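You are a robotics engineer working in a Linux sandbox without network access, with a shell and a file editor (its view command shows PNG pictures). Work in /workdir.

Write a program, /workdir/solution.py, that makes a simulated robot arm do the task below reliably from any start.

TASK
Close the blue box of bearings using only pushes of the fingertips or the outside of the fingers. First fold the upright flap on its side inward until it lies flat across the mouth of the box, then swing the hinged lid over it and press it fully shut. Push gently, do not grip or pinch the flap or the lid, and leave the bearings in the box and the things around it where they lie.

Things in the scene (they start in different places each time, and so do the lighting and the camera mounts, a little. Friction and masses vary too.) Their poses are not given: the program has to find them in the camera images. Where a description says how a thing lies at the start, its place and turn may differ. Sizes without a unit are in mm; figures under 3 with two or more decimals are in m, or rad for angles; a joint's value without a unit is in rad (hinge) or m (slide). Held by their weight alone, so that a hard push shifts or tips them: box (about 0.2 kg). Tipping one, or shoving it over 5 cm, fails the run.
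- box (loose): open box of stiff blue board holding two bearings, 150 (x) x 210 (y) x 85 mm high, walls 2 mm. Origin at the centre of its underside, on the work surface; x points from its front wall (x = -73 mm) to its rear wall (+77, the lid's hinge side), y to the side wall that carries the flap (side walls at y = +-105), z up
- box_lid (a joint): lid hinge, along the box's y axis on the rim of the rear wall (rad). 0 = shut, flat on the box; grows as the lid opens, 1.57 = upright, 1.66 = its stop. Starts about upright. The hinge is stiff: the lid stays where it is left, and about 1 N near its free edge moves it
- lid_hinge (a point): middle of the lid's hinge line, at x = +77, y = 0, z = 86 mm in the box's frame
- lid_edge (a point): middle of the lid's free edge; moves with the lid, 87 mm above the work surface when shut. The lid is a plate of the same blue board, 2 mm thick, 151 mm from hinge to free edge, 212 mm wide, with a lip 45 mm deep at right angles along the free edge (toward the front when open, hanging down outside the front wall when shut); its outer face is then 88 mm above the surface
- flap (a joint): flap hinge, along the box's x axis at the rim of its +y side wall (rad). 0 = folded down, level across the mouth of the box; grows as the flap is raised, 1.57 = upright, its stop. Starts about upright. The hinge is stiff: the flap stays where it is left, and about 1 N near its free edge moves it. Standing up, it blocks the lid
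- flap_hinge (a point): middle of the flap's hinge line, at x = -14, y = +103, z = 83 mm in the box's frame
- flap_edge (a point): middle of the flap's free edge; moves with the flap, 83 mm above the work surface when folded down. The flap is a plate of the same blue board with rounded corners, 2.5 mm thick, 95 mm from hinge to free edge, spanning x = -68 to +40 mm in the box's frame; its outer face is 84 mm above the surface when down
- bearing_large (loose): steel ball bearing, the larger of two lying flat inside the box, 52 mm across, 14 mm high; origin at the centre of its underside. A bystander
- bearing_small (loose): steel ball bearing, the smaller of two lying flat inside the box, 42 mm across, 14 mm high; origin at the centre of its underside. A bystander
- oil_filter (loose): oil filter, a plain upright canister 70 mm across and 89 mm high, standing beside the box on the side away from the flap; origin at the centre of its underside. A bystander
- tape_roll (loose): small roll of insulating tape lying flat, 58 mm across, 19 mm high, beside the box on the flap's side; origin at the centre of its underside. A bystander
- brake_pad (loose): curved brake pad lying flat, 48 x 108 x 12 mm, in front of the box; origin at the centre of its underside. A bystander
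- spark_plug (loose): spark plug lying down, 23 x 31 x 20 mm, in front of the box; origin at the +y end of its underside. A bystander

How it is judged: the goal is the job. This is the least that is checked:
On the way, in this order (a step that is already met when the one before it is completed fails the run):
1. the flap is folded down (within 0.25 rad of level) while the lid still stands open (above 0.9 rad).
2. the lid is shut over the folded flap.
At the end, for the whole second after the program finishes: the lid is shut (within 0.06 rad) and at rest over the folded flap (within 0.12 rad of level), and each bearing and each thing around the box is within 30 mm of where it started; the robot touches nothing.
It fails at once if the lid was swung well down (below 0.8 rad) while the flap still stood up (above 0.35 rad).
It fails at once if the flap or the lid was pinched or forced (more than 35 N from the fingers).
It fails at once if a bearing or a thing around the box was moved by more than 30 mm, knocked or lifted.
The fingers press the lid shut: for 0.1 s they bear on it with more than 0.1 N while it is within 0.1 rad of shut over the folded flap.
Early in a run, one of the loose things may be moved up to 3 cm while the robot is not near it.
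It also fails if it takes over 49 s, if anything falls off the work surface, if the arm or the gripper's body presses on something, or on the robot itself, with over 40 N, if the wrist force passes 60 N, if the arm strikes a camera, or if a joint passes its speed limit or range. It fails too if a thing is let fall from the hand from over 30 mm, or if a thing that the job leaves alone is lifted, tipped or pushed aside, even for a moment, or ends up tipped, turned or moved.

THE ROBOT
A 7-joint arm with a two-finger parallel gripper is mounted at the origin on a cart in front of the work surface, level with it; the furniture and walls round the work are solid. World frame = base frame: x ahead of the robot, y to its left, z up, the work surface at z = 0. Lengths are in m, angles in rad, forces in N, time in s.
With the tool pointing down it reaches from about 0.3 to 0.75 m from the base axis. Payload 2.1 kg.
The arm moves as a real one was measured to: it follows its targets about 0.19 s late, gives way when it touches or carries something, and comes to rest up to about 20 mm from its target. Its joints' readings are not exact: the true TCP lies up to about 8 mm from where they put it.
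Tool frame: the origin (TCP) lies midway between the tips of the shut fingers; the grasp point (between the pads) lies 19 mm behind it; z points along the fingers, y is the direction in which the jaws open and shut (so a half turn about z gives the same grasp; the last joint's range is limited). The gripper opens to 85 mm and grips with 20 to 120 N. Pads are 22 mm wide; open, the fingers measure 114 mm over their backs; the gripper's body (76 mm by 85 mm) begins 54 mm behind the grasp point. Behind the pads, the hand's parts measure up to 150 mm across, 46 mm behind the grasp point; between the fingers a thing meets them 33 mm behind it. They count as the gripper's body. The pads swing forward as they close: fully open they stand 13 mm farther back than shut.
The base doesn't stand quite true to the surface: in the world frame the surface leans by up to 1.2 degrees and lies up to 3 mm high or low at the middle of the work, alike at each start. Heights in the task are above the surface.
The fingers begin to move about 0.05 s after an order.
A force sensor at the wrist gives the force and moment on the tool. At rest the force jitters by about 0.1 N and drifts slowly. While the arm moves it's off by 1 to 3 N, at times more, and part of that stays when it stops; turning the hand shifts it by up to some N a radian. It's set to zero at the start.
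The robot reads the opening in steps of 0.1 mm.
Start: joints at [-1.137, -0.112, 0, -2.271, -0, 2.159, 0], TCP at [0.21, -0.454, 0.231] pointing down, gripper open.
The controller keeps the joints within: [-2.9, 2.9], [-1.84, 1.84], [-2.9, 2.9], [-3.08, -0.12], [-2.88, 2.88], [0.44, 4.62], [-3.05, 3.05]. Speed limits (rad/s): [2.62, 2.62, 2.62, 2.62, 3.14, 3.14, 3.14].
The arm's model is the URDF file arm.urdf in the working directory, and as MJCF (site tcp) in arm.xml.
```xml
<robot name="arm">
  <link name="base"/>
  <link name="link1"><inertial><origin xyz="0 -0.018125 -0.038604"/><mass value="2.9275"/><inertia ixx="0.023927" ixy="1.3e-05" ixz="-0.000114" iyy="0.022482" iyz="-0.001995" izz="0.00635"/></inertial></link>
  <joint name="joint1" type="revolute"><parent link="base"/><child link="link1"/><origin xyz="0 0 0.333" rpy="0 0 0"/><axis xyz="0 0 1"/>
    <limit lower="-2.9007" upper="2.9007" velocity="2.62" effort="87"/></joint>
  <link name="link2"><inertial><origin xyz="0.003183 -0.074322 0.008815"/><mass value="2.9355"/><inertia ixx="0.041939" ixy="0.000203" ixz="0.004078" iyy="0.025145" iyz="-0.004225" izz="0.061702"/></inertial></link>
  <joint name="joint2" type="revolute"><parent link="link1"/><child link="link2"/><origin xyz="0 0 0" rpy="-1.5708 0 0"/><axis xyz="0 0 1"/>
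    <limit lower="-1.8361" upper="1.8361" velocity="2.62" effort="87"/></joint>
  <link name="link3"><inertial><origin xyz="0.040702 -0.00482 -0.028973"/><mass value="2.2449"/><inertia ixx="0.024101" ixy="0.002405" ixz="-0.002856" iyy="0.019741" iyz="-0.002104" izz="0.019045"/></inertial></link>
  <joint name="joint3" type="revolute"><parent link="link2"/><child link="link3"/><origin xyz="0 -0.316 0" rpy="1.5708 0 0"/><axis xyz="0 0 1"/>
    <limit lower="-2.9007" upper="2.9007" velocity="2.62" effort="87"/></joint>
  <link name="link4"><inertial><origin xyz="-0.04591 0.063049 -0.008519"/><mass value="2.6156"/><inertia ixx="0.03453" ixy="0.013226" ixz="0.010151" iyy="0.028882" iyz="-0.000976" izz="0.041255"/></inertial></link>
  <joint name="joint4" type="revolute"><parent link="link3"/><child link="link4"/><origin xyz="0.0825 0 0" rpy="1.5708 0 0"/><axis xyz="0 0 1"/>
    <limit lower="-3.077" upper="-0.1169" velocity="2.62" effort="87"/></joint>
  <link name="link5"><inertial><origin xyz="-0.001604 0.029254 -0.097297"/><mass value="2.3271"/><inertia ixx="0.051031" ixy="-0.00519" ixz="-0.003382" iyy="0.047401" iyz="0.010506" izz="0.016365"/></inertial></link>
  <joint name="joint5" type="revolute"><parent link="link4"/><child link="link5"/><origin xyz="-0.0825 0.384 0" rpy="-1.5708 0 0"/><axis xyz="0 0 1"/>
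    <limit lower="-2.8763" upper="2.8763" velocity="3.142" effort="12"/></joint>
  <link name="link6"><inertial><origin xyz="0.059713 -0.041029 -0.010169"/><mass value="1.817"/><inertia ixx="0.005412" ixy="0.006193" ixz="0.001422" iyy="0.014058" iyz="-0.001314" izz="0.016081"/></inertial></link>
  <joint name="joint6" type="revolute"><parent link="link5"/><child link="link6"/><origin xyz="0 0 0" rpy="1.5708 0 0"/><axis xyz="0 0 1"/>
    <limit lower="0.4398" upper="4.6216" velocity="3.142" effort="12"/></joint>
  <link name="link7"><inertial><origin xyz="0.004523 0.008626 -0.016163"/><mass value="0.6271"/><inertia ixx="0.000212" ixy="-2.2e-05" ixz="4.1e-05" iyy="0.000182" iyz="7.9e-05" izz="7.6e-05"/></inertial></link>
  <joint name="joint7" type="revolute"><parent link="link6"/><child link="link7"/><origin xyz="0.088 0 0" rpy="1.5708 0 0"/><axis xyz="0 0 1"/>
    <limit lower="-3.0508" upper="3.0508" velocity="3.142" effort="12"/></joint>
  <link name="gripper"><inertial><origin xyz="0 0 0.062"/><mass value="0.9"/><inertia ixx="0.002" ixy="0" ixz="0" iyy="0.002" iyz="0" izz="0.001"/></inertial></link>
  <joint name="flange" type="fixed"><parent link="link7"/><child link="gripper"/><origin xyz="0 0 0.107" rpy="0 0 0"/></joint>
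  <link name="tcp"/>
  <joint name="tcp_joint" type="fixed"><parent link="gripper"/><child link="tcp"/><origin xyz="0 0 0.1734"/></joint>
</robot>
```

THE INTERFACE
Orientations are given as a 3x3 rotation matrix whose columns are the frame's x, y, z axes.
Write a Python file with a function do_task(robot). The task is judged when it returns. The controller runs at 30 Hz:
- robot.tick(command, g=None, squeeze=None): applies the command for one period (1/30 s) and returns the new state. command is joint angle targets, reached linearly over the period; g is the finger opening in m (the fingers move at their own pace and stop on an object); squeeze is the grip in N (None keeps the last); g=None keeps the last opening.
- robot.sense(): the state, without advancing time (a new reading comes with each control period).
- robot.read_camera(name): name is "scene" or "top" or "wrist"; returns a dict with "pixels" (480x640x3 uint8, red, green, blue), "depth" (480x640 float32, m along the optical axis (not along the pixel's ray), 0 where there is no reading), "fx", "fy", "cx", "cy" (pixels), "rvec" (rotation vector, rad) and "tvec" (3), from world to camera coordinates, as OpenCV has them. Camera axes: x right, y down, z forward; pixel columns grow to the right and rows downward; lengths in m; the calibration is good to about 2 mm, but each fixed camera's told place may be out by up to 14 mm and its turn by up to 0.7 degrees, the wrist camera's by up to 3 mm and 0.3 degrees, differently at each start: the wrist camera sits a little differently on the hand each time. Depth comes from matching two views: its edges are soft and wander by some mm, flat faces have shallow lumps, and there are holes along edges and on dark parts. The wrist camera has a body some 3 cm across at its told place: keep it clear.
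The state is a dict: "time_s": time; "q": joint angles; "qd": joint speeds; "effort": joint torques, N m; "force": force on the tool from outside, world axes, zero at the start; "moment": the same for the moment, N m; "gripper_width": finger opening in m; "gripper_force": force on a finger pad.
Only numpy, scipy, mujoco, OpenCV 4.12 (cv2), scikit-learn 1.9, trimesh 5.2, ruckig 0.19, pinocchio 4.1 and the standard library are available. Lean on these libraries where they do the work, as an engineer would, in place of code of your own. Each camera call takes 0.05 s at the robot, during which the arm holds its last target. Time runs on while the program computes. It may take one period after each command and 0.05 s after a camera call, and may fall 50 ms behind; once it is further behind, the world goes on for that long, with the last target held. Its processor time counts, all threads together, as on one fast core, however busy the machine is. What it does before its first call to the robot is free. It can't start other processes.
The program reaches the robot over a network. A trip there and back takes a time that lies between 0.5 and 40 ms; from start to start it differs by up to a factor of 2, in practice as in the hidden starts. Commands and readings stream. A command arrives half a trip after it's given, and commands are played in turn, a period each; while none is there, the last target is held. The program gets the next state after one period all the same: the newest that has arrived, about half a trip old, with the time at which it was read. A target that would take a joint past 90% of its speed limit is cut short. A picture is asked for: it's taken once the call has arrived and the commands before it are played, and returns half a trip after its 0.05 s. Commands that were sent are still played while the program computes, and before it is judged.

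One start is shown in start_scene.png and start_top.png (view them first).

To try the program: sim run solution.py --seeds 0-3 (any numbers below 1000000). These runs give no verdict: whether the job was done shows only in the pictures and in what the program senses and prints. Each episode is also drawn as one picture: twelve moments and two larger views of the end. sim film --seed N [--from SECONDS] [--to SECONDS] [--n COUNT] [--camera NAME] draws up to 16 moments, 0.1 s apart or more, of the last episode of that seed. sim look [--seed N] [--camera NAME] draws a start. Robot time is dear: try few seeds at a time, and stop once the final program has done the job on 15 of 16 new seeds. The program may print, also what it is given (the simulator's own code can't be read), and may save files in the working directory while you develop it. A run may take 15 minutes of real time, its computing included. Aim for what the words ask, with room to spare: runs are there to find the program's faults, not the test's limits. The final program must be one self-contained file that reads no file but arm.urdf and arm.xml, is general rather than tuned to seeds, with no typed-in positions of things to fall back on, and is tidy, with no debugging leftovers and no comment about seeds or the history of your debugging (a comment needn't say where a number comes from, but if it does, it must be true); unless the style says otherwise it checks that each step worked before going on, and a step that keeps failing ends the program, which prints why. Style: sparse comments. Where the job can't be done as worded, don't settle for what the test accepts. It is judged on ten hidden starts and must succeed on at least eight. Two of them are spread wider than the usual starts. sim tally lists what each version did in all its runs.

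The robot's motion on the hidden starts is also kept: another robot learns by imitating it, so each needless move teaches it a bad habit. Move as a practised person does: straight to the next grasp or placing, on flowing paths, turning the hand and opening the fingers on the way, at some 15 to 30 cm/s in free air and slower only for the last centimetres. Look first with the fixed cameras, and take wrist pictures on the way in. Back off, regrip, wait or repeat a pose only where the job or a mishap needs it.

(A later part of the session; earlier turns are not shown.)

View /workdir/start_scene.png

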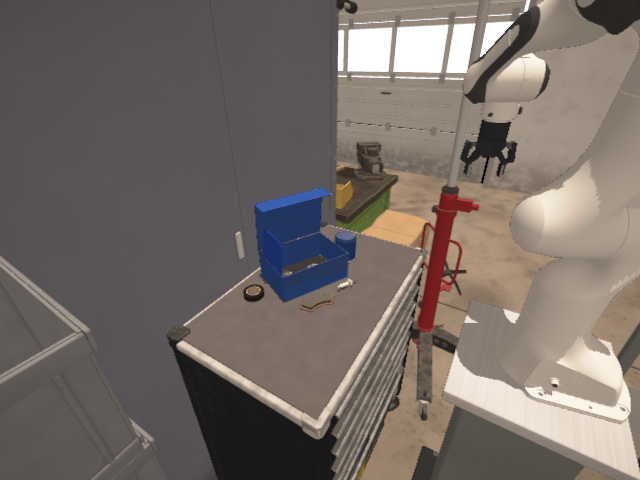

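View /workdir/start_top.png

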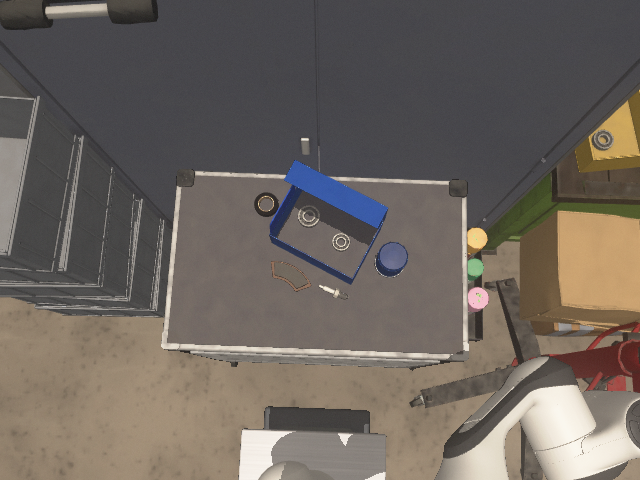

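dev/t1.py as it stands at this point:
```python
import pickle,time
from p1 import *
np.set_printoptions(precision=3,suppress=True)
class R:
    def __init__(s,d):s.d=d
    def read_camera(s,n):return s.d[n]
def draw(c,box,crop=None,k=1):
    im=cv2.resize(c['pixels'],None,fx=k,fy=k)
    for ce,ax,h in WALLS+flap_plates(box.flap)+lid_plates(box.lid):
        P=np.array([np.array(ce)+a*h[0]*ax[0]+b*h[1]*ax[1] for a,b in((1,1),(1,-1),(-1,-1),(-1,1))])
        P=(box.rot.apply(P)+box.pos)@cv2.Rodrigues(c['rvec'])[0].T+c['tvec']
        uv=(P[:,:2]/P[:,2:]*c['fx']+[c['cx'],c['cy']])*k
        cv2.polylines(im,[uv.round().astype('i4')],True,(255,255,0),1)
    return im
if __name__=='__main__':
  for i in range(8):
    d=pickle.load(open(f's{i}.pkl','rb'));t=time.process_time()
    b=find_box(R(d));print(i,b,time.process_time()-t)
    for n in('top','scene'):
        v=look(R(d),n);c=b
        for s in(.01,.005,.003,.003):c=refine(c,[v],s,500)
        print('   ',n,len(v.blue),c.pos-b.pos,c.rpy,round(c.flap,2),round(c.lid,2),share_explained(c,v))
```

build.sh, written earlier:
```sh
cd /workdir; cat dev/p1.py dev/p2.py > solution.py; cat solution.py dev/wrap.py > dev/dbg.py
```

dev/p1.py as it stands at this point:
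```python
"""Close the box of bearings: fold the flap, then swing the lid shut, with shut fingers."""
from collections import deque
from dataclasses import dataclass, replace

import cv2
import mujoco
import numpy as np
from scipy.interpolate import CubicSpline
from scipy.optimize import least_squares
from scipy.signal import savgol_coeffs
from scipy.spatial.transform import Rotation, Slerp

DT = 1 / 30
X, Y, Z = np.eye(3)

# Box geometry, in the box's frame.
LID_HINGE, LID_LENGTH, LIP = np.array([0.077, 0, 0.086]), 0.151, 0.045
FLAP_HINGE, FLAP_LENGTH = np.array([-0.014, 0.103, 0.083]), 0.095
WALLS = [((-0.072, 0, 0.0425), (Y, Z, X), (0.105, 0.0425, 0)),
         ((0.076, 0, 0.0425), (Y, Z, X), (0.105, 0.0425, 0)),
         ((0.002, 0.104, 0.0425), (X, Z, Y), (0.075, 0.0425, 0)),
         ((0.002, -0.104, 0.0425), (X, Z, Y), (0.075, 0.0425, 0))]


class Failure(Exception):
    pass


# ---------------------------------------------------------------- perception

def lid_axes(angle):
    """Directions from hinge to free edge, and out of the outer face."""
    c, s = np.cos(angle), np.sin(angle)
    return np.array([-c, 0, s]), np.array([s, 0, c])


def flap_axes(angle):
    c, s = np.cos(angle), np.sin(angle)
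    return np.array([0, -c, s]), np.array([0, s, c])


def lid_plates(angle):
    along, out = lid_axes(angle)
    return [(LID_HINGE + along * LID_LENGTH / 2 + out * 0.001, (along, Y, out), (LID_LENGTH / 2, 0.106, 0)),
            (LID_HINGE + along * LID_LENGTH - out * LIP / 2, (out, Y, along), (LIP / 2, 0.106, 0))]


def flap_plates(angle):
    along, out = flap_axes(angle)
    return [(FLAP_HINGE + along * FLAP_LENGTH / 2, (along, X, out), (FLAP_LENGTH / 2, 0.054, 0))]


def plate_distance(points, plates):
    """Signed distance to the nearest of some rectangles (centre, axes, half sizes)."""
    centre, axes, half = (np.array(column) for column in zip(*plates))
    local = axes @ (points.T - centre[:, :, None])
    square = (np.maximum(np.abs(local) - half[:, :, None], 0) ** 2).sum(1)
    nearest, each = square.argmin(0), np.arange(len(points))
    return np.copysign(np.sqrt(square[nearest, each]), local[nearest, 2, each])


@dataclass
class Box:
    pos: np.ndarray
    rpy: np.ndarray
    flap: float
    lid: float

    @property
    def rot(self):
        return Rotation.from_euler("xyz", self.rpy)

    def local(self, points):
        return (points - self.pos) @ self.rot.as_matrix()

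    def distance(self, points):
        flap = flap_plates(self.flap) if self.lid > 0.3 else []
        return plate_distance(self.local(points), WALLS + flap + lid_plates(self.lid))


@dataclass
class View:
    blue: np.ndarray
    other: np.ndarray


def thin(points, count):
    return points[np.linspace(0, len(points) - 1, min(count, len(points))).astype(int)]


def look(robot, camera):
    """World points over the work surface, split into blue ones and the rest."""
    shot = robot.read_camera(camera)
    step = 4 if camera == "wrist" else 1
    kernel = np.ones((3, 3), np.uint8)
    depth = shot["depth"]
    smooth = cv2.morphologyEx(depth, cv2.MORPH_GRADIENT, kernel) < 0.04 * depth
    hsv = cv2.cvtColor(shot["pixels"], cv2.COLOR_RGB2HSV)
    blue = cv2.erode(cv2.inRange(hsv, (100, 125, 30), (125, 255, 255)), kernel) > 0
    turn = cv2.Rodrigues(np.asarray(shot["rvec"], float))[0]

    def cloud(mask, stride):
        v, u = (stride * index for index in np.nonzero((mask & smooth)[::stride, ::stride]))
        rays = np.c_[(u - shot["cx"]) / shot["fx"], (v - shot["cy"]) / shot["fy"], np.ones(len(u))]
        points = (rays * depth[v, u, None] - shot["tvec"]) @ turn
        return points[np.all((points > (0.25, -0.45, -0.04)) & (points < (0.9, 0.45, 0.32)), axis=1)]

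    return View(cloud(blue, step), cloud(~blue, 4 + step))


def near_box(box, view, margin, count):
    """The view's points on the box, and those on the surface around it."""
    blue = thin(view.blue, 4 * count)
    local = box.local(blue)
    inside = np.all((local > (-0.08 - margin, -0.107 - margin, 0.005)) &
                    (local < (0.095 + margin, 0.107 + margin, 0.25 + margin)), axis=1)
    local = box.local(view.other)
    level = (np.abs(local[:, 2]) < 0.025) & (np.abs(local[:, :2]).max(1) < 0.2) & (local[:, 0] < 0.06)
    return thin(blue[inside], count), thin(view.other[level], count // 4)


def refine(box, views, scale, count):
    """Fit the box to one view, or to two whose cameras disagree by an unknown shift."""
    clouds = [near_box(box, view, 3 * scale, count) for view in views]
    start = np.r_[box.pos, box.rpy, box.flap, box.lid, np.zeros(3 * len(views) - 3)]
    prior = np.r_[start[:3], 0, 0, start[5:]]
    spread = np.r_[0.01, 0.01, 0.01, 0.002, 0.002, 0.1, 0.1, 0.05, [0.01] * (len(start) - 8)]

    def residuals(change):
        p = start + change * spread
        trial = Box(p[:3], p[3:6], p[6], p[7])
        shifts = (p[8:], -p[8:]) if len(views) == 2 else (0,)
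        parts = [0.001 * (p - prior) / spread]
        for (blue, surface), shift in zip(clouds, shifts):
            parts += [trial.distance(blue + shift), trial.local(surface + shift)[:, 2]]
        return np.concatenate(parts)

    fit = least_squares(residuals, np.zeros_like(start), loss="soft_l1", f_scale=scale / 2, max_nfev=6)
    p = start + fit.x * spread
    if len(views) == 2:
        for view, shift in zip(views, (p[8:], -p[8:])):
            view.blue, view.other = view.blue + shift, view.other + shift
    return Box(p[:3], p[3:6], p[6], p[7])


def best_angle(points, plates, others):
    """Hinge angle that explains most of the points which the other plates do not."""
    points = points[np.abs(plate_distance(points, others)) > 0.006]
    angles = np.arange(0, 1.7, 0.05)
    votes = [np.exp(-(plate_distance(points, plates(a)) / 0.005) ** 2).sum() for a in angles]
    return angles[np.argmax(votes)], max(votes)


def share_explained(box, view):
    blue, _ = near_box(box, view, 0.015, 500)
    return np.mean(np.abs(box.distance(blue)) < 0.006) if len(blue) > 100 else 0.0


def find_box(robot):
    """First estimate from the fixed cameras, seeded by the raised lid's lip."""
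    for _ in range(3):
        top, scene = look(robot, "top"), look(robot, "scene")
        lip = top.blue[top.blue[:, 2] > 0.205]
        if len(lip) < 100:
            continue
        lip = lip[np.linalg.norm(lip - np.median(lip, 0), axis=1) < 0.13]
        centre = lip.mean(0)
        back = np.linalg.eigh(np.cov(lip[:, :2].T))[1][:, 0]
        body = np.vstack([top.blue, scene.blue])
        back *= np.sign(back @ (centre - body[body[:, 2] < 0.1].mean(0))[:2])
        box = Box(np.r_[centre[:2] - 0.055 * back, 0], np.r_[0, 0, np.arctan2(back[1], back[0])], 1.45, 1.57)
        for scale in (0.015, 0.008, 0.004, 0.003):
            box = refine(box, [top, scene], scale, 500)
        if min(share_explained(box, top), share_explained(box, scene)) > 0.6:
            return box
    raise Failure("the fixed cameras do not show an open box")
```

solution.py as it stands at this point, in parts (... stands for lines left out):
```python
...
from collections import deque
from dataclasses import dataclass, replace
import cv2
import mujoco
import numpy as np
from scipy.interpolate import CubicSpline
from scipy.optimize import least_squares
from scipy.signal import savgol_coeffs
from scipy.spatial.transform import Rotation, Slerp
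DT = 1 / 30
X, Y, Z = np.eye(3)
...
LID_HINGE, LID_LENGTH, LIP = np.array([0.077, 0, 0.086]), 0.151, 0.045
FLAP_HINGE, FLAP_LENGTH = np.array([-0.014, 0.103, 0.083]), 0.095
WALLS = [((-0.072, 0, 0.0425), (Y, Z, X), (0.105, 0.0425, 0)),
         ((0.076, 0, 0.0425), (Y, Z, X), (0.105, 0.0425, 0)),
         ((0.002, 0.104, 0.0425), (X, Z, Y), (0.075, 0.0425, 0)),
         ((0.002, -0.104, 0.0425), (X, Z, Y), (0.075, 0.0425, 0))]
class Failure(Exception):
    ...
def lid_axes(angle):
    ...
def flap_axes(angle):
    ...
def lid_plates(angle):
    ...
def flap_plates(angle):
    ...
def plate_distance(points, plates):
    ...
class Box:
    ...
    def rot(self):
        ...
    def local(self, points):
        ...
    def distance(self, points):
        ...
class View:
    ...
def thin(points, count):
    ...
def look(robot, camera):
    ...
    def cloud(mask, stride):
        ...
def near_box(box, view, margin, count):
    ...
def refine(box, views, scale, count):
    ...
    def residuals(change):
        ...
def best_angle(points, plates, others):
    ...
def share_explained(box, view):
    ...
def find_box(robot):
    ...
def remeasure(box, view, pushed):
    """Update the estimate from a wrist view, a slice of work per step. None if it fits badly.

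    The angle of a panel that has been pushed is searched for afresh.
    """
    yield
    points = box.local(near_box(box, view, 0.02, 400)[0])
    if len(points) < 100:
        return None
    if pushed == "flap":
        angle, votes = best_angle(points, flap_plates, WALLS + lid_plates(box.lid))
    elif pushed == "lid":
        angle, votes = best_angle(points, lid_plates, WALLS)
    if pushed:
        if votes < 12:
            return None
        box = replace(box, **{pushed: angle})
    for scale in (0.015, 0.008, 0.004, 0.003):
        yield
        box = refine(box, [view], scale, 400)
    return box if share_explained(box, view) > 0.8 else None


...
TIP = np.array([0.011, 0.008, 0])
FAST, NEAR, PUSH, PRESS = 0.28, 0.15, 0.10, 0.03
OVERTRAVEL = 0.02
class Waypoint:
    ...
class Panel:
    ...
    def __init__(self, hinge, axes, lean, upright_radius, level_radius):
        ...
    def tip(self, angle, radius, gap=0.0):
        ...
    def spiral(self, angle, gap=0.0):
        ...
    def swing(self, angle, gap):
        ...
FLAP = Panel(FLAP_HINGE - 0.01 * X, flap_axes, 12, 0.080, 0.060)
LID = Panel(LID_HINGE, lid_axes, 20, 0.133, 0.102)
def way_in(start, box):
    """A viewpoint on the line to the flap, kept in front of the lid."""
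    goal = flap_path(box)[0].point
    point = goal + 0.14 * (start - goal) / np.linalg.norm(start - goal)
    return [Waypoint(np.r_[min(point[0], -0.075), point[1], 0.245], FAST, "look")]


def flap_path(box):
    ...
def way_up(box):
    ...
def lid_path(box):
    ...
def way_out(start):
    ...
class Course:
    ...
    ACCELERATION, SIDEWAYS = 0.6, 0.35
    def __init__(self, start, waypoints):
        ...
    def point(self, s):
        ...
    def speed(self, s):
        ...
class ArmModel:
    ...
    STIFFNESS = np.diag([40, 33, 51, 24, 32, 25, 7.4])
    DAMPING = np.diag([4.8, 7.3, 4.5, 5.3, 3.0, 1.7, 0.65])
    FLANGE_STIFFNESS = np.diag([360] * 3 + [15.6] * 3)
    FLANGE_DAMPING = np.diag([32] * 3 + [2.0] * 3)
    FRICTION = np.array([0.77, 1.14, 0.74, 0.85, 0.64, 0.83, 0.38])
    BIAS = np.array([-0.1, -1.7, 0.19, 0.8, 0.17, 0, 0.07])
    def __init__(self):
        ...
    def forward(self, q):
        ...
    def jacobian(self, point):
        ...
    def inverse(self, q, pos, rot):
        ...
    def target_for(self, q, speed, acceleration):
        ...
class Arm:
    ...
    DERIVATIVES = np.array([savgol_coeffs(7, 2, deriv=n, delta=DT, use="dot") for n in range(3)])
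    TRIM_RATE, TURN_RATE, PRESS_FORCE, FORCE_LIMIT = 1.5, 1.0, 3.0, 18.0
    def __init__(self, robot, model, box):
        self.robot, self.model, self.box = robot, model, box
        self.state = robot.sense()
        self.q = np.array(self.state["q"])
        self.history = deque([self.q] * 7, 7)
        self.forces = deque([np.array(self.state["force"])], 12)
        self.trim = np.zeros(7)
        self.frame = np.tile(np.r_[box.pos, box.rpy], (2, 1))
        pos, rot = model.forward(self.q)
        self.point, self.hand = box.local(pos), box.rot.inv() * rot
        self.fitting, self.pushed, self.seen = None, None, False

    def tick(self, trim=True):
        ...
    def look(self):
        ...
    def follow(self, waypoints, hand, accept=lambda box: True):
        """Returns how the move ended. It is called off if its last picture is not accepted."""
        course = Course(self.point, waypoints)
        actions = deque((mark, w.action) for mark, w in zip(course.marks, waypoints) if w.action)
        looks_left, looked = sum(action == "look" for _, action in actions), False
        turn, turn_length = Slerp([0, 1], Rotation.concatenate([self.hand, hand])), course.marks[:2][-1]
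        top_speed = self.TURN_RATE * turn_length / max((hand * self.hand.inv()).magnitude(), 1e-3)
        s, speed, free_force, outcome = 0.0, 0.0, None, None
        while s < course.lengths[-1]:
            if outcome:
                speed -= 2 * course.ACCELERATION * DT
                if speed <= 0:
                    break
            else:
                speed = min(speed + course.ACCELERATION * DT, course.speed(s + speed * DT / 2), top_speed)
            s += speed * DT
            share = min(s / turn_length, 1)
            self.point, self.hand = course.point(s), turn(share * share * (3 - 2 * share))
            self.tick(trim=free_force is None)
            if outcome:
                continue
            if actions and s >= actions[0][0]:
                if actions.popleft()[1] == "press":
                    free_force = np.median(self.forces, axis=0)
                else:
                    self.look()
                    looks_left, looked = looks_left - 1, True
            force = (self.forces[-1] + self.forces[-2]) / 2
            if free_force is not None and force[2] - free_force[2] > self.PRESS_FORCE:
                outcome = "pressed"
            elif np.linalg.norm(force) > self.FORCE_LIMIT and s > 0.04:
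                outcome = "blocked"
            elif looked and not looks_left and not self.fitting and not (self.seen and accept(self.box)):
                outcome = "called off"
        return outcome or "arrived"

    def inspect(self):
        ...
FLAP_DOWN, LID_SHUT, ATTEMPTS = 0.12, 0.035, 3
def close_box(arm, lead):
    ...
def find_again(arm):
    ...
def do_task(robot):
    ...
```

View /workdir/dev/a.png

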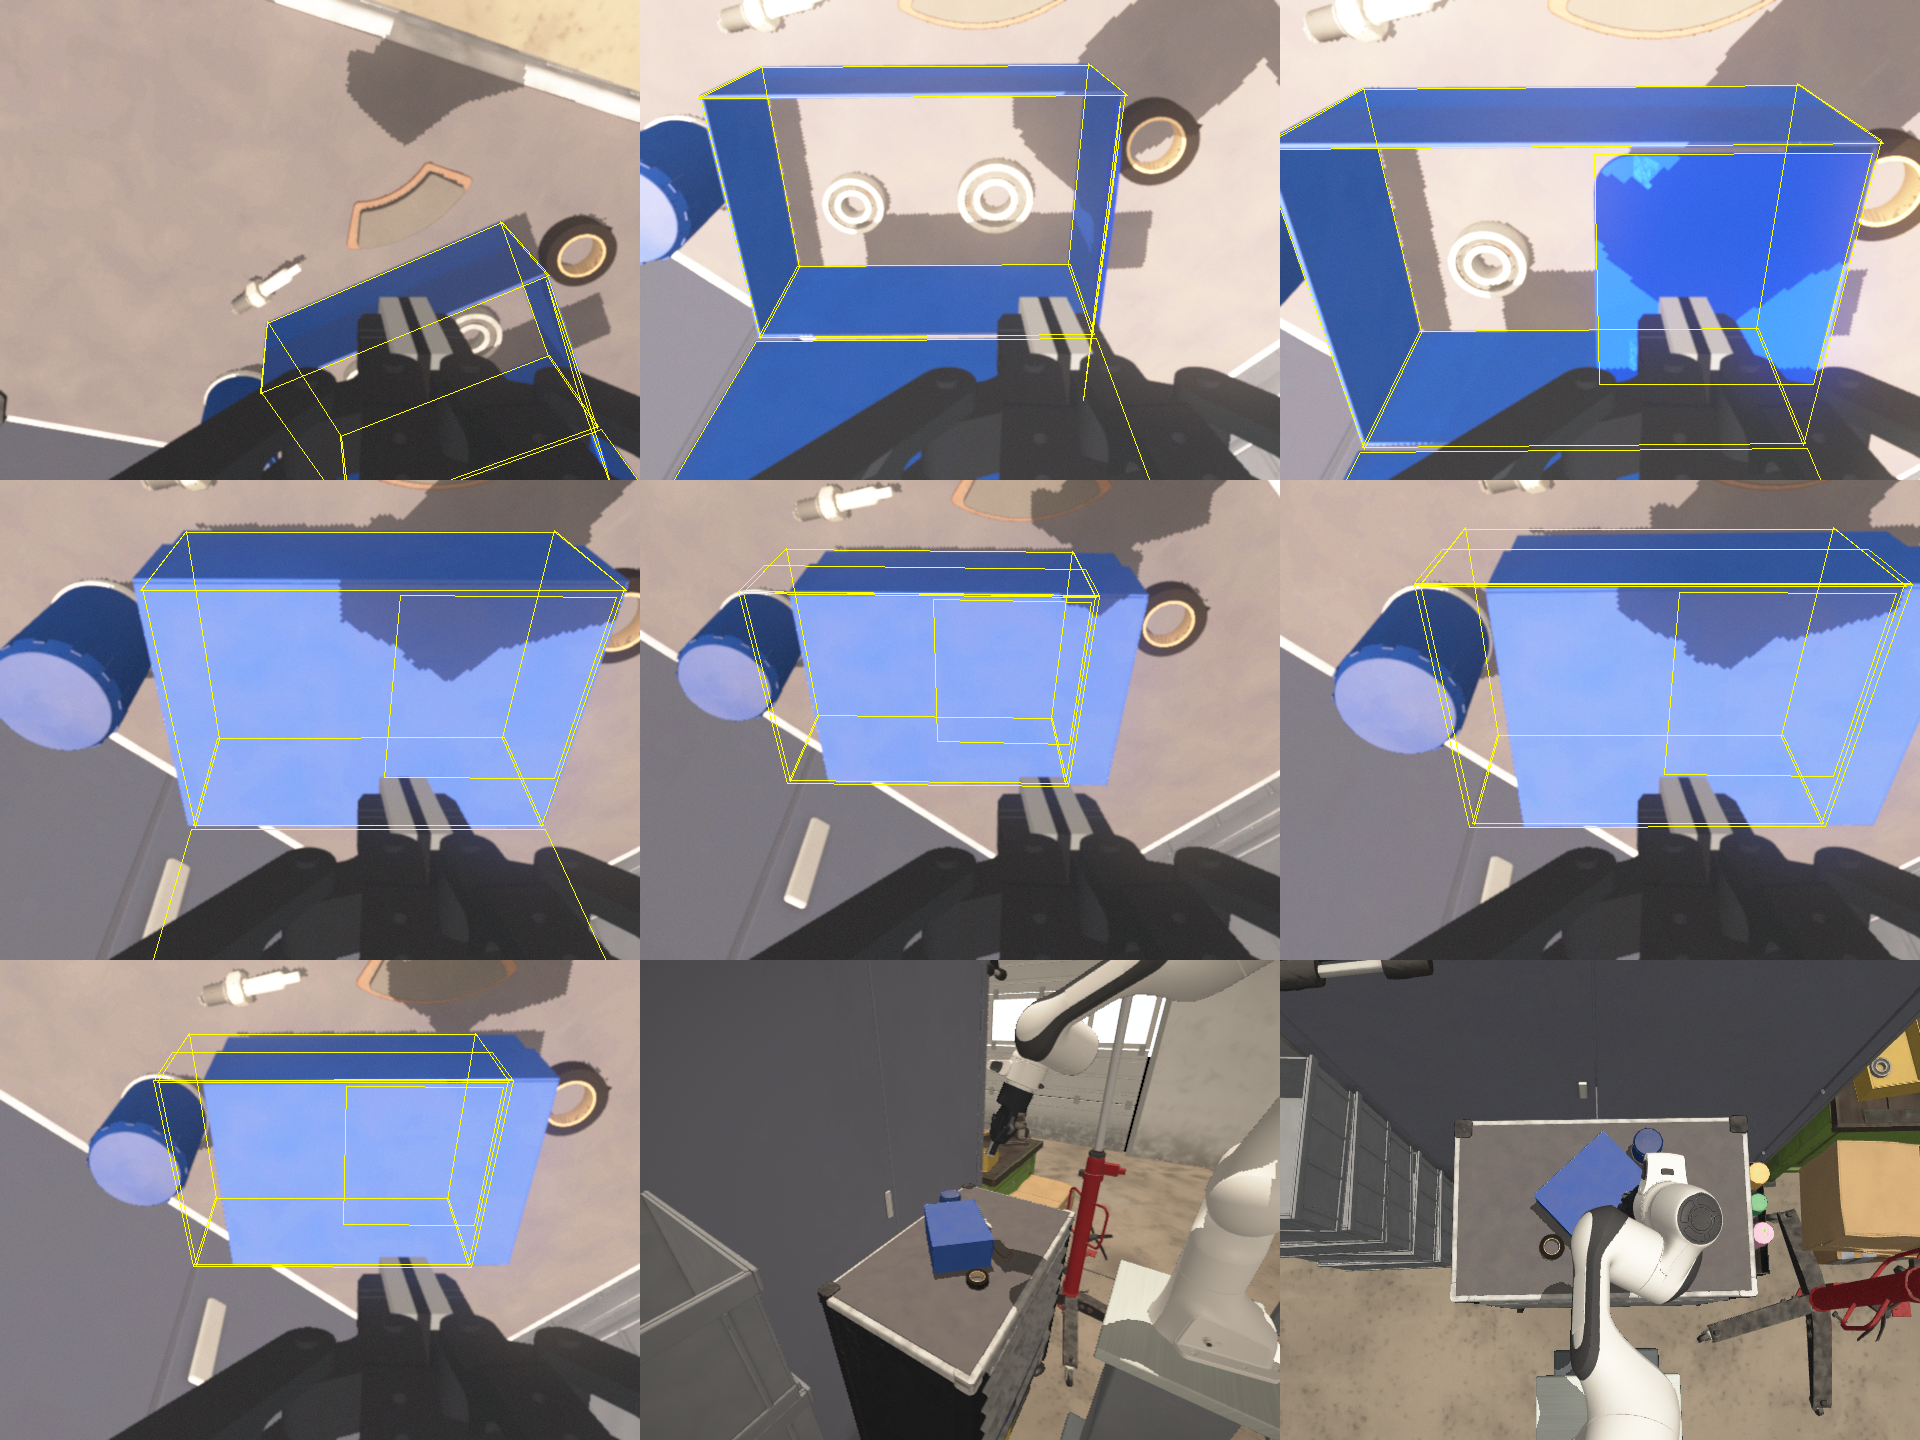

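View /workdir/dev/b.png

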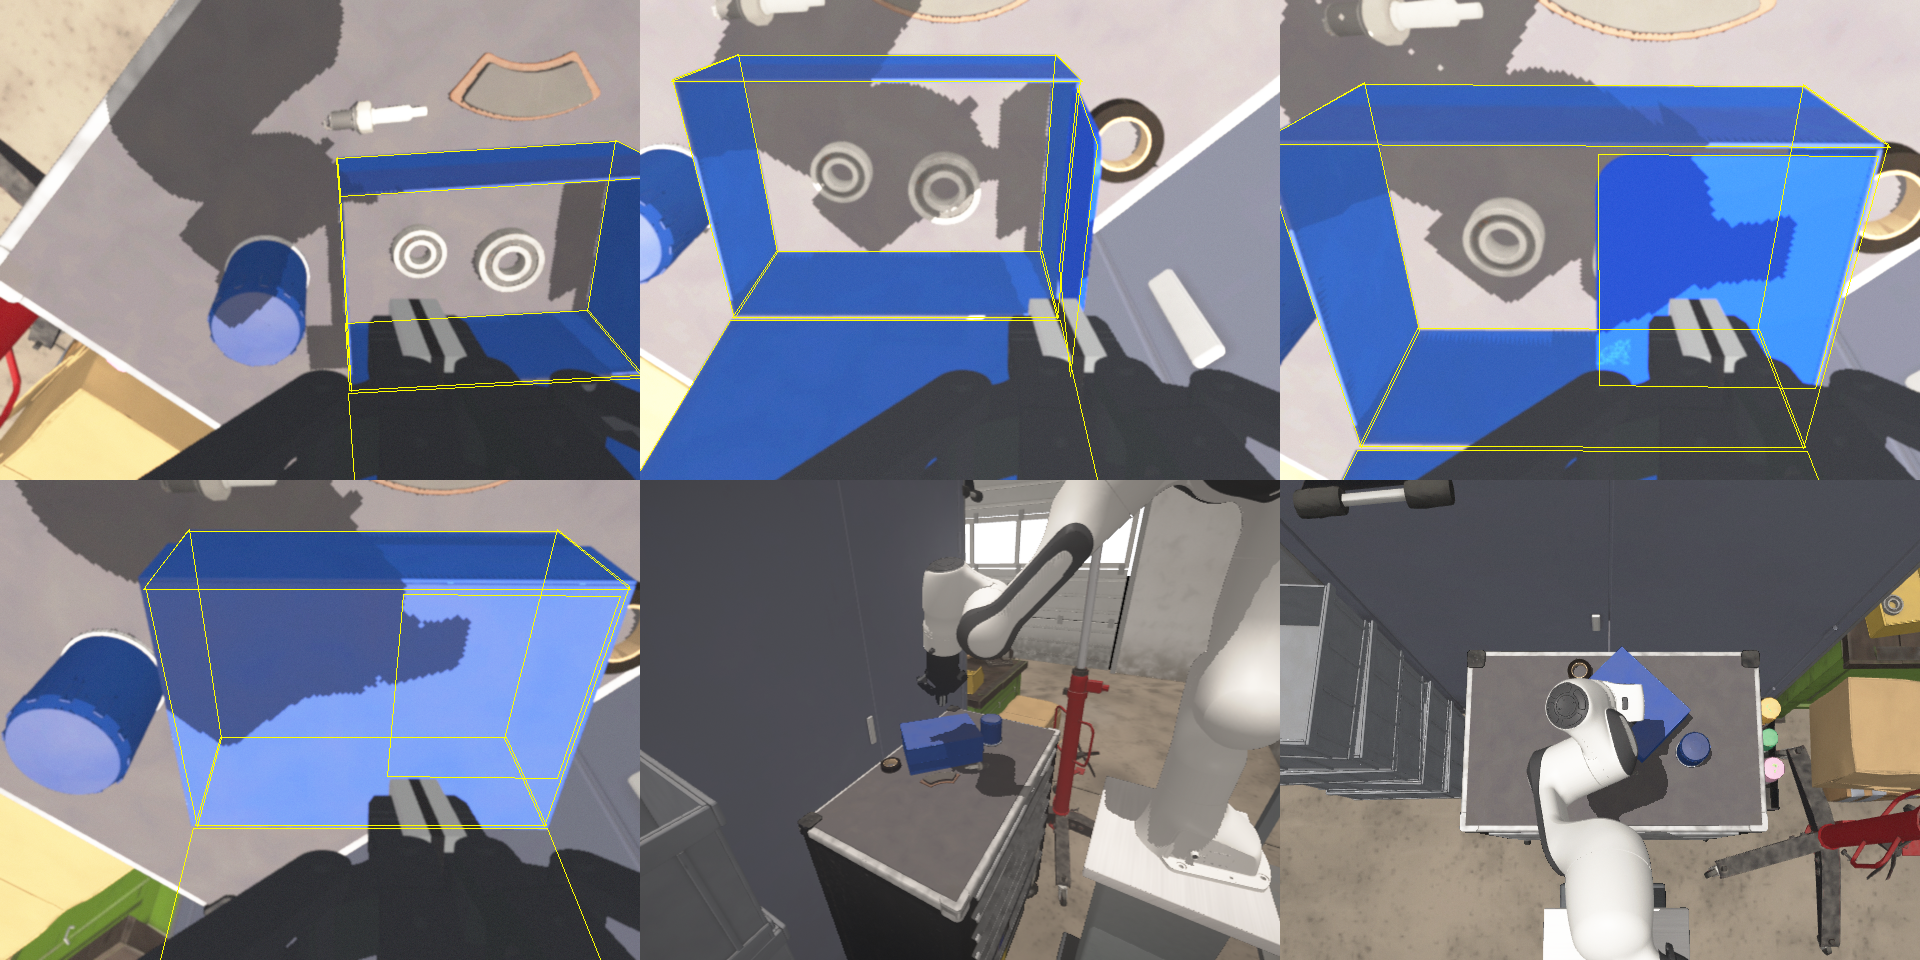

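```bash
cd /workdir; python - <<'E'
import pickle,cv2,numpy as np
log,pics=pickle.load(open('dev/log_231759.pkl','rb'))
W=[c for n,t,c in pics if n=='wrist']
h=cv2.cvtColor(W[3]['pixels'],cv2.COLOR_RGB2HSV)
for n,(u,v) in dict(lid=(300,250),lid2=(550,280),shadow=(450,150),lip=(350,80),ftop=(60,220),fside=(110,160),wall=(50,400),finger=(400,420),pad=(410,320),table=(60,50)).items():print(n,h[v,u])
log,pics=pickle.load(open('dev/log_252218.pkl','rb'))
W=[c for n,t,c in pics if n=='wrist']
h=cv2.cvtColor(W[3]['pixels'],cv2.COLOR_RGB2HSV)
for n,(u,v) in dict(lid=(300,280),shadow=(250,170),wall=(600,300),finger=(400,420)).items():print(n,h[v,u])
print(cv2.cvtColor(W[2]['pixels'],cv2.COLOR_RGB2HSV)[[350,200,250],[335,400,550]])
E
```

```text
lid [111 114 249]
lid2 [112 101 248]
shadow [114 116 160]
lip [111 165 150]
ftop [118  58 220]
fside [111 166 109]
wall [135  12 128]
finger [50 16 47]
pad [119  77  79]
table [  9  41 199]
lid [111 124 249]
shadow [112 133 148]
wall [118  29 130]
finger [115  28  54]
[[101 175 255]
 [112 203 217]
 [106 184 255]]
```

```bash
cd /workdir/dev; python - <<'E'
s=open('p1.py').read()
s=s.replace('''    blue = cv2.erode(cv2.inRange(hsv, (100, 125, 30), (125, 255, 255)), kernel) > 0
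''','''    blue = cv2.inRange(hsv, (95, 125, 30), (125, 255, 255))
    if camera == "wrist":
        blue |= cv2.inRange(hsv, (90, 70, 90), (125, 255, 255))  # glare pales the board
        smooth &= depth > FINGER_DEPTH
    blue = cv2.erode(blue, kernel) > 0
''').replace("\n\nclass Failure","FINGER_DEPTH = 0.16\n\n\nclass Failure").replace("0.0425, 0))]\nFINGER","0.0425, 0))]\n\nFINGER")
s=s.replace('''    fit = least_squares(residuals, np.zeros_like(start), loss="soft_l1", f_scale=scale / 2, max_nfev=6)
''','''    loss = "soft_l1" if scale > 0.01 else "cauchy"
    fit = least_squares(residuals, np.zeros_like(start), loss=loss, f_scale=scale / 1.5, max_nfev=6)
''')
open('p1.py','w').write(s)
s=open('p2.py').read()
s=s.replace("for scale in (0.015, 0.008, 0.004, 0.003):\n        yield","for scale in (0.006, 0.003) if pushed else (0.015, 0.008, 0.004, 0.003):\n        yield")
s=s.replace("goal + 0.14 *","goal + 0.12 *").replace("np.r_[min(point[0], -0.075)","np.r_[min(point[0], -0.075)")
s=s.replace("course.marks[:2][-1]","min(course.marks[0] + 0.04, course.lengths[-1])")
s=s.replace('''        turn, turn_length = Slerp([0, 1], Rotation.concatenate([self.hand, hand])), ''','''        turn = Slerp([0, 1], Rotation.concatenate([self.hand, hand]))
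        turn_length = ''')
s=s.replace('["force"])], 12)','["force"])], 20)').replace("np.linalg.norm(force) > self.FORCE_LIMIT and s > 0.04","s > 0.04 and np.linalg.norm(force - np.median(self.forces, axis=0)) > self.FORCE_LIMIT").replace("3.0, 18.0","3.0, 12.0")
open('p2.py','w').write(s)
E
sh build.sh; cat > t3.py <<'E'
import sys,os,pickle,time;sys.path.insert(0,'/workdir');os.chdir('/workdir')
from solution import *
np.set_printoptions(precision=1,suppress=True,linewidth=200)
class R:
    def __init__(s,c):s.c=c
    def read_camera(s,n):return s.c[n]
def run(b,v,p):
    g=remeasure(b,v,p);tm=0
    try:
        while 1:t=time.process_time();next(g);tm=max(tm,time.process_time()-t)
    except StopIteration as e:return e.value,tm
rng=np.random.default_rng(0)
for f in sys.argv[1:]:
    log,pics=pickle.load(open(f,'rb'));T=np.array([l[0]['time_s'] for l in log])
    W=[(t,c) for n,t,c in pics if n=='wrist'][:4]
    b=log[np.searchsorted(T,W[1][0])+10][4];B=Box(b[:3],b[3:6],b[6],b[7]);print(f,'fixed',(find_box(R({n:c for n,t,c in pics[:2]})).pos-B.pos)*1e3)
    for k,(t,c) in enumerate(W):
        t=time.process_time();v=look(R({'wrist':c}),'wrist');t=time.process_time()-t;E=[];rej=0;tm=0
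        for i in range(12):
            a=rng.uniform(0,6.28);m=[.045,.02,.012,.012][k]
            b0=replace(B,pos=B.pos+[m*np.cos(a),m*np.sin(a),rng.uniform(-.012,.012)*(k==0)],rpy=B.rpy+[0,0,rng.uniform(-.06,.06)],flap=B.flap if k<3 else 0)
            r,x=run(b0,v,[None,None,'flap','lid'][k]);tm=max(tm,x)
            if r is None:rej+=1
            else:E.append(np.r_[B.local(r.pos)*1e3,(r.rpy[2]-B.rpy[2])*1e3,r.flap*1e2,r.lid*1e2,share_explained(r,v)*100])
        print(' ',k,'rej',rej,'mean',np.mean(E,0),'ptp',np.ptp(E,axis=0) if E else 0,'ms %.0f %.0f'%(t*1e3,tm*1e3))
E
OMP_NUM_THREADS=1 python t3.py dev/log_252218.pkl dev/log_231759.pkl; OMP_NUM_THREADS=1 python t1.py | grep Box
```

```text
dev/log_252218.pkl fixed [-12.7   7.1  -2.1]
  0 rej 0 mean [  1.8  -6.1  -0.1   2.2 146.2 161.6  98.5] ptp [ 0.3 34.7  0.4  2.9  0.2  1.9 18.2] ms 6 22
  1 rej 0 mean [ -0.1   0.1  -0.3   1.5 146.1 163.2 100. ] ptp [0.  0.1 0.  0.9 0.1 0.3 0. ] ms 6 32
  2 rej 0 mean [ -2.1   2.2  -0.9   1.5  -1.2 167.1 100. ] ptp [0.1 0.2 0.1 1.  0.6 1.5 0. ] ms 8 31
  3 rej 0 mean [ -4.8   3.   -0.5  -1.6   0.   -1.  100. ] ptp [0.3 2.1 0.2 3.5 0.  0.3 0. ] ms 6 18
dev/log_231759.pkl fixed [ -5.2  18.5 -12.1]
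  0 rej 2 mean [ -2.7  -4.1  -1.9   0.2 130.8 154.6 100. ] ptp [0.1 0.  0.2 1.  0.8 0.3 0. ] ms 5 26
  1 rej 0 mean [ -0.2  -0.1  -0.2   1.6 129.9 153.9 100. ] ptp [0.3 0.2 0.4 2.1 0.6 0.8 0. ] ms 6 33
  2 rej 0 mean [  1.3   1.1  -0.5   6.   -1.1 159.4 100. ] ptp [0.2 0.1 0.2 0.6 0.1 4.7 0. ] ms 5 32
  3 rej 0 mean [ -1.5   0.1  -1.3   3.    0.   -0.8 100. ] ptp [0.3 1.  0.2 0.7 0.  0.2 0. ] ms 7 30
0 Box(pos=array([ 0.591, -0.038,  0.009]), rpy=array([ 0.012,  0.01 , -0.763]), flap=np.float64(1.5365231705743398), lid=np.float64(1.6347881252157377)) 0.22113053800000004
1 Box(pos=array([ 0.557,  0.038, -0.003]), rpy=array([ 0.004, -0.026,  0.746]), flap=np.float64(1.29787586526295), lid=np.float64(1.4954481534713562)) 0.29285500799999986
2 Box(pos=array([0.609, 0.006, 0.005]), rpy=array([ 0.021,  0.008, -0.538]), flap=np.float64(1.4193618456423847), lid=np.float64(1.5790665767017333)) 0.19611466799999988
3 Box(pos=array([ 0.619, -0.121,  0.007]), rpy=array([ 0.005, -0.   ,  0.118]), flap=np.float64(1.2200254488931812), lid=np.float64(1.534343779072395)) 0.23076930100000004
4 Box(pos=array([ 0.566, -0.049,  0.002]), rpy=array([ 0.003,  0.005, -0.287]), flap=np.float64(1.412793766725181), lid=np.float64(1.515227646191807)) 0.26616890500000023
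5 Box(pos=array([ 0.544, -0.024,  0.   ]), rpy=array([-0.002, -0.002, -0.552]), flap=np.float64(1.1925817013061424), lid=np.float64(1.5265908641685082)) 0.29998492600000004
6 Box(pos=array([ 0.637, -0.04 ,  0.009]), rpy=array([ 0.004, -0.008, -0.117]), flap=np.float64(1.5453320714329126), lid=np.float64(1.5698109620506555)) 0.29890487599999993
7 Box(pos=array([ 0.507, -0.046,  0.001]), rpy=array([ 0.016, -0.002, -0.328]), flap=np.float64(1.3119638614367486), lid=np.float64(1.6117912263630665)) 0.30079395799999986
```

```bash
cd /workdir/dev; python - <<'E'
s=open('p1.py').read()
s=s.replace('''def share_explained''','''def best_shift(box, view):
    """Coarse search along the surface, for a box that is not where it was thought to be."""
    blue, surface = near_box(box, view, 0.05, 200)
    rise = np.median(box.local(surface)[:, 2]) if len(surface) else 0.0
    steps = np.linspace(-0.048, 0.048, 9)
    shifts = box.rot.apply([(x, y, rise) for x in steps for y in steps])
    distance = box.distance((blue - shifts[:, None]).reshape(-1, 3)).reshape(len(shifts), -1)
    votes = np.exp(-(distance / 0.008) ** 2).sum(1) - 100 * np.linalg.norm(shifts, axis=1)
    return shifts[np.argmax(votes)]


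def share_explained''')
open('p1.py','w').write(s)
s=open('p2.py').read()
a=s.index('    points = box.local(near_box(box, view, 0.02');b=s.index('    return box if share')
s=s[:a]+'''    points = box.local(near_box(box, view, 0.02, 400)[0])
    if len(points) < 50:
        return None
    if pushed:
        plates, others = (lid_plates, WALLS) if pushed == "lid" else (flap_plates, WALLS + lid_plates(box.lid))
        angle, votes = best_angle(points, plates, others)
        if votes < 12:
            return None
        box = replace(box, **{pushed: angle})
    else:
        box = replace(box, pos=box.pos + best_shift(box, view))
    for scale in (0.007, 0.003):
        yield
        box = refine(box, [view], scale, 400)
'''+s[b:]
open('p2.py','w').write(s)
E
sh build.sh; OMP_NUM_THREADS=1 python t3.py dev/log_252218.pkl dev/log_231759.pkl; cd ..; sim run dev/dbg.py --seeds 2,3,6,7
```

```text
dev/log_252218.pkl fixed [-12.7   7.1  -2.1]
  0 rej 0 mean [  1.8  -3.3  -0.1   2.2 146.2 161.5 100. ] ptp [0.1 0.1 0.4 0.8 0.  0.4 0. ] ms 8 33
  1 rej 0 mean [ -0.   -0.1  -0.3   0.3 145.8 163.2 100. ] ptp [0.2 0.2 0.1 3.2 0.7 0.6 0. ] ms 7 32
  2 rej 0 mean [ -2.1   2.2  -0.9   1.3  -1.2 167.3 100. ] ptp [0.2 0.2 0.1 1.  0.6 1.9 0. ] ms 6 28
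  3 rej 0 mean [ -4.8   2.9  -0.6  -1.6  -0.   -1.  100. ] ptp [0.3 2.3 0.2 3.6 0.  0.3 0. ] ms 7 30
dev/log_231759.pkl fixed [ -5.2  18.5 -12.1]
  0 rej 1 mean [ -2.7  -4.1  -1.9   0.4 133.1 154.3 100. ] ptp [0.1 0.2 0.2 1.1 9.7 0.9 0.2] ms 5 32
  1 rej 0 mean [ -0.1  -0.1  -0.2   1.4 129.8 154.  100. ] ptp [0.3 0.2 0.3 2.3 0.8 0.8 0. ] ms 6 27
  2 rej 0 mean [  1.3   1.1  -0.5   5.9  -1.1 159.8 100. ] ptp [0.  0.1 0.1 0.6 0.1 2.1 0. ] ms 7 25
  3 rej 0 mean [ -1.5   0.2  -1.3   3.1   0.   -0.8 100. ] ptp [0.2 0.6 0.1 0.4 0.  0.1 0. ] ms 6 22
seed 2: ran (13.24 s, 0.1 s of it while the program computed)
  peaks (forces smoothed over 0.04 s; joint_speed as a share of its limit): {'wrist_N': 6.18, 'joint_speed': 0.26}
  printed:
    The box is shut.
    fixed [0.609 0.006 0.005] [ 0.021  0.008 -0.538] flap 1.42 lid 1.58
    t=2.60 wrist [ 0.615 -0.012  0.01 ] [ 0.013 -0.011 -0.556] flap 1.388 lid 1.580 share 1.00
    t=3.31 wrist [ 0.616 -0.008  0.01 ] [ 0.012 -0.011 -0.554] flap 1.389 lid 1.592 share 1.00
    t=5.64 pressed at [-0.024  0.043  0.076] F [-3.009  1.511  8.61 ]
    t=6.33 wrist [ 0.615 -0.006  0.009] [ 0.01  -0.009 -0.553] flap -0.011 lid 1.560 share 1.00
    t=10.39 pressed at [-0.025 -0.     0.082] F [-3.726  1.284  8.882]
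    t=11.39 arrived at [-0.045  0.     0.185] F [-0.69   0.571  1.141]
    t=11.68 wrist [ 0.614 -0.005  0.009] [ 0.018 -0.003 -0.557] flap -0.011 lid -0.009 share 1.00
    dev/log_252754.pkl
seed 3: ran (12.73 s, 0.13 s of it while the program computed)
  peaks (forces smoothed over 0.04 s; joint_speed as a share of its limit): {'wrist_N': 6.4, 'joint_speed': 0.25}
  printed:
    The box is shut.
    fixed [ 0.619 -0.121  0.007] [ 0.005 -0.     0.118] flap 1.22 lid 1.53
    t=2.12 wrist [ 0.62  -0.132  0.011] [-0.004 -0.007  0.093] flap 1.203 lid 1.534 share 0.98
    t=2.86 wrist [ 0.62  -0.126  0.012] [-0.003 -0.012  0.092] flap 1.203 lid 1.534 share 1.00
    t=5.16 pressed at [-0.024  0.043  0.072] F [-5.58   0.607  8.65 ]
    t=5.84 wrist [ 0.621 -0.123  0.011] [-0.009 -0.012  0.089] flap -0.022 lid 1.445 share 1.00
    t=9.91 pressed at [-0.025 -0.     0.079] F [-4.994  1.556  7.412]
    t=10.91 arrived at [-0.045  0.     0.185] F [-2.226 -0.11   0.51 ]
    t=11.18 wrist [ 0.619 -0.127  0.011] [-0.001 -0.002  0.092] flap -0.022 lid -0.013 share 0.99
    dev/log_83823.pkl
seed 6: ran (13.4 s, 0.16 s of it while the program computed)
  peaks (forces smoothed over 0.04 s; joint_speed as a share of its limit): {'wrist_N': 5.8, 'joint_speed': 0.27}
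  printed:
    The box is shut.
    fixed [ 0.637 -0.04   0.009] [ 0.004 -0.008 -0.117] flap 1.55 lid 1.57
    t=2.58 wrist [ 0.634 -0.049  0.013] [ 0.    -0.017 -0.153] flap 1.538 lid 1.570 share 1.00
    t=3.26 wrist [ 0.635 -0.045  0.013] [ 0.002 -0.019 -0.157] flap 1.523 lid 1.583 share 1.00
    t=5.76 pressed at [-0.024  0.043  0.073] F [-8.395 -0.22   8.185]
    t=6.43 wrist [ 0.634 -0.042  0.012] [-0.    -0.013 -0.157] flap -0.018 lid 1.589 share 1.00
    t=10.57 pressed at [-0.025 -0.     0.08 ] F [-7.25  -0.697  6.367]
    t=11.57 arrived at [-0.045 -0.     0.185] F [-4.263 -0.927  0.129]
    t=11.84 wrist [ 0.634 -0.045  0.012] [ 0.005 -0.007 -0.158] flap -0.018 lid -0.011 share 1.00
    dev/log_179259.pkl
seed 7: ran (12.83 s, 0.1 s of it while the program computed)
  peaks (forces smoothed over 0.04 s; joint_speed as a share of its limit): {'wrist_N': 6.17, 'joint_speed': 0.34}
  printed:
    The box is shut.
    fixed [ 0.507 -0.046  0.001] [ 0.016 -0.002 -0.328] flap 1.31 lid 1.61
    t=2.14 wrist [ 0.514 -0.058  0.009] [ 0.004 -0.016 -0.341] flap 1.312 lid 1.625 share 1.00
    t=2.85 wrist [ 0.515 -0.054  0.009] [ 0.009 -0.012 -0.339] flap 1.292 lid 1.623 share 1.00
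    t=5.15 pressed at [-0.024  0.043  0.074] F [-5.285  1.123  9.084]
    t=5.83 wrist [ 0.516 -0.051  0.009] [ 0.006 -0.012 -0.344] flap -0.014 lid 1.600 share 1.00
    t=10.00 pressed at [-0.025  0.     0.08 ] F [-5.006  2.17   6.896]
    t=11.00 arrived at [-0.045  0.     0.185] F [-1.752  2.597  0.151]
    t=11.28 wrist [ 0.514 -0.051  0.009] [ 0.013 -0.009 -0.342] flap -0.014 lid -0.009 share 1.00
    dev/log_119421.pkl
seed 2 drawn, picture: /workdir/pics/film_15_2.png
seed 3 drawn, picture: /workdir/pics/film_15_3.png
seed 6 drawn, picture: /workdir/pics/film_15_6.png
seed 7 drawn, picture: /workdir/pics/film_15_7.png
4 run
```

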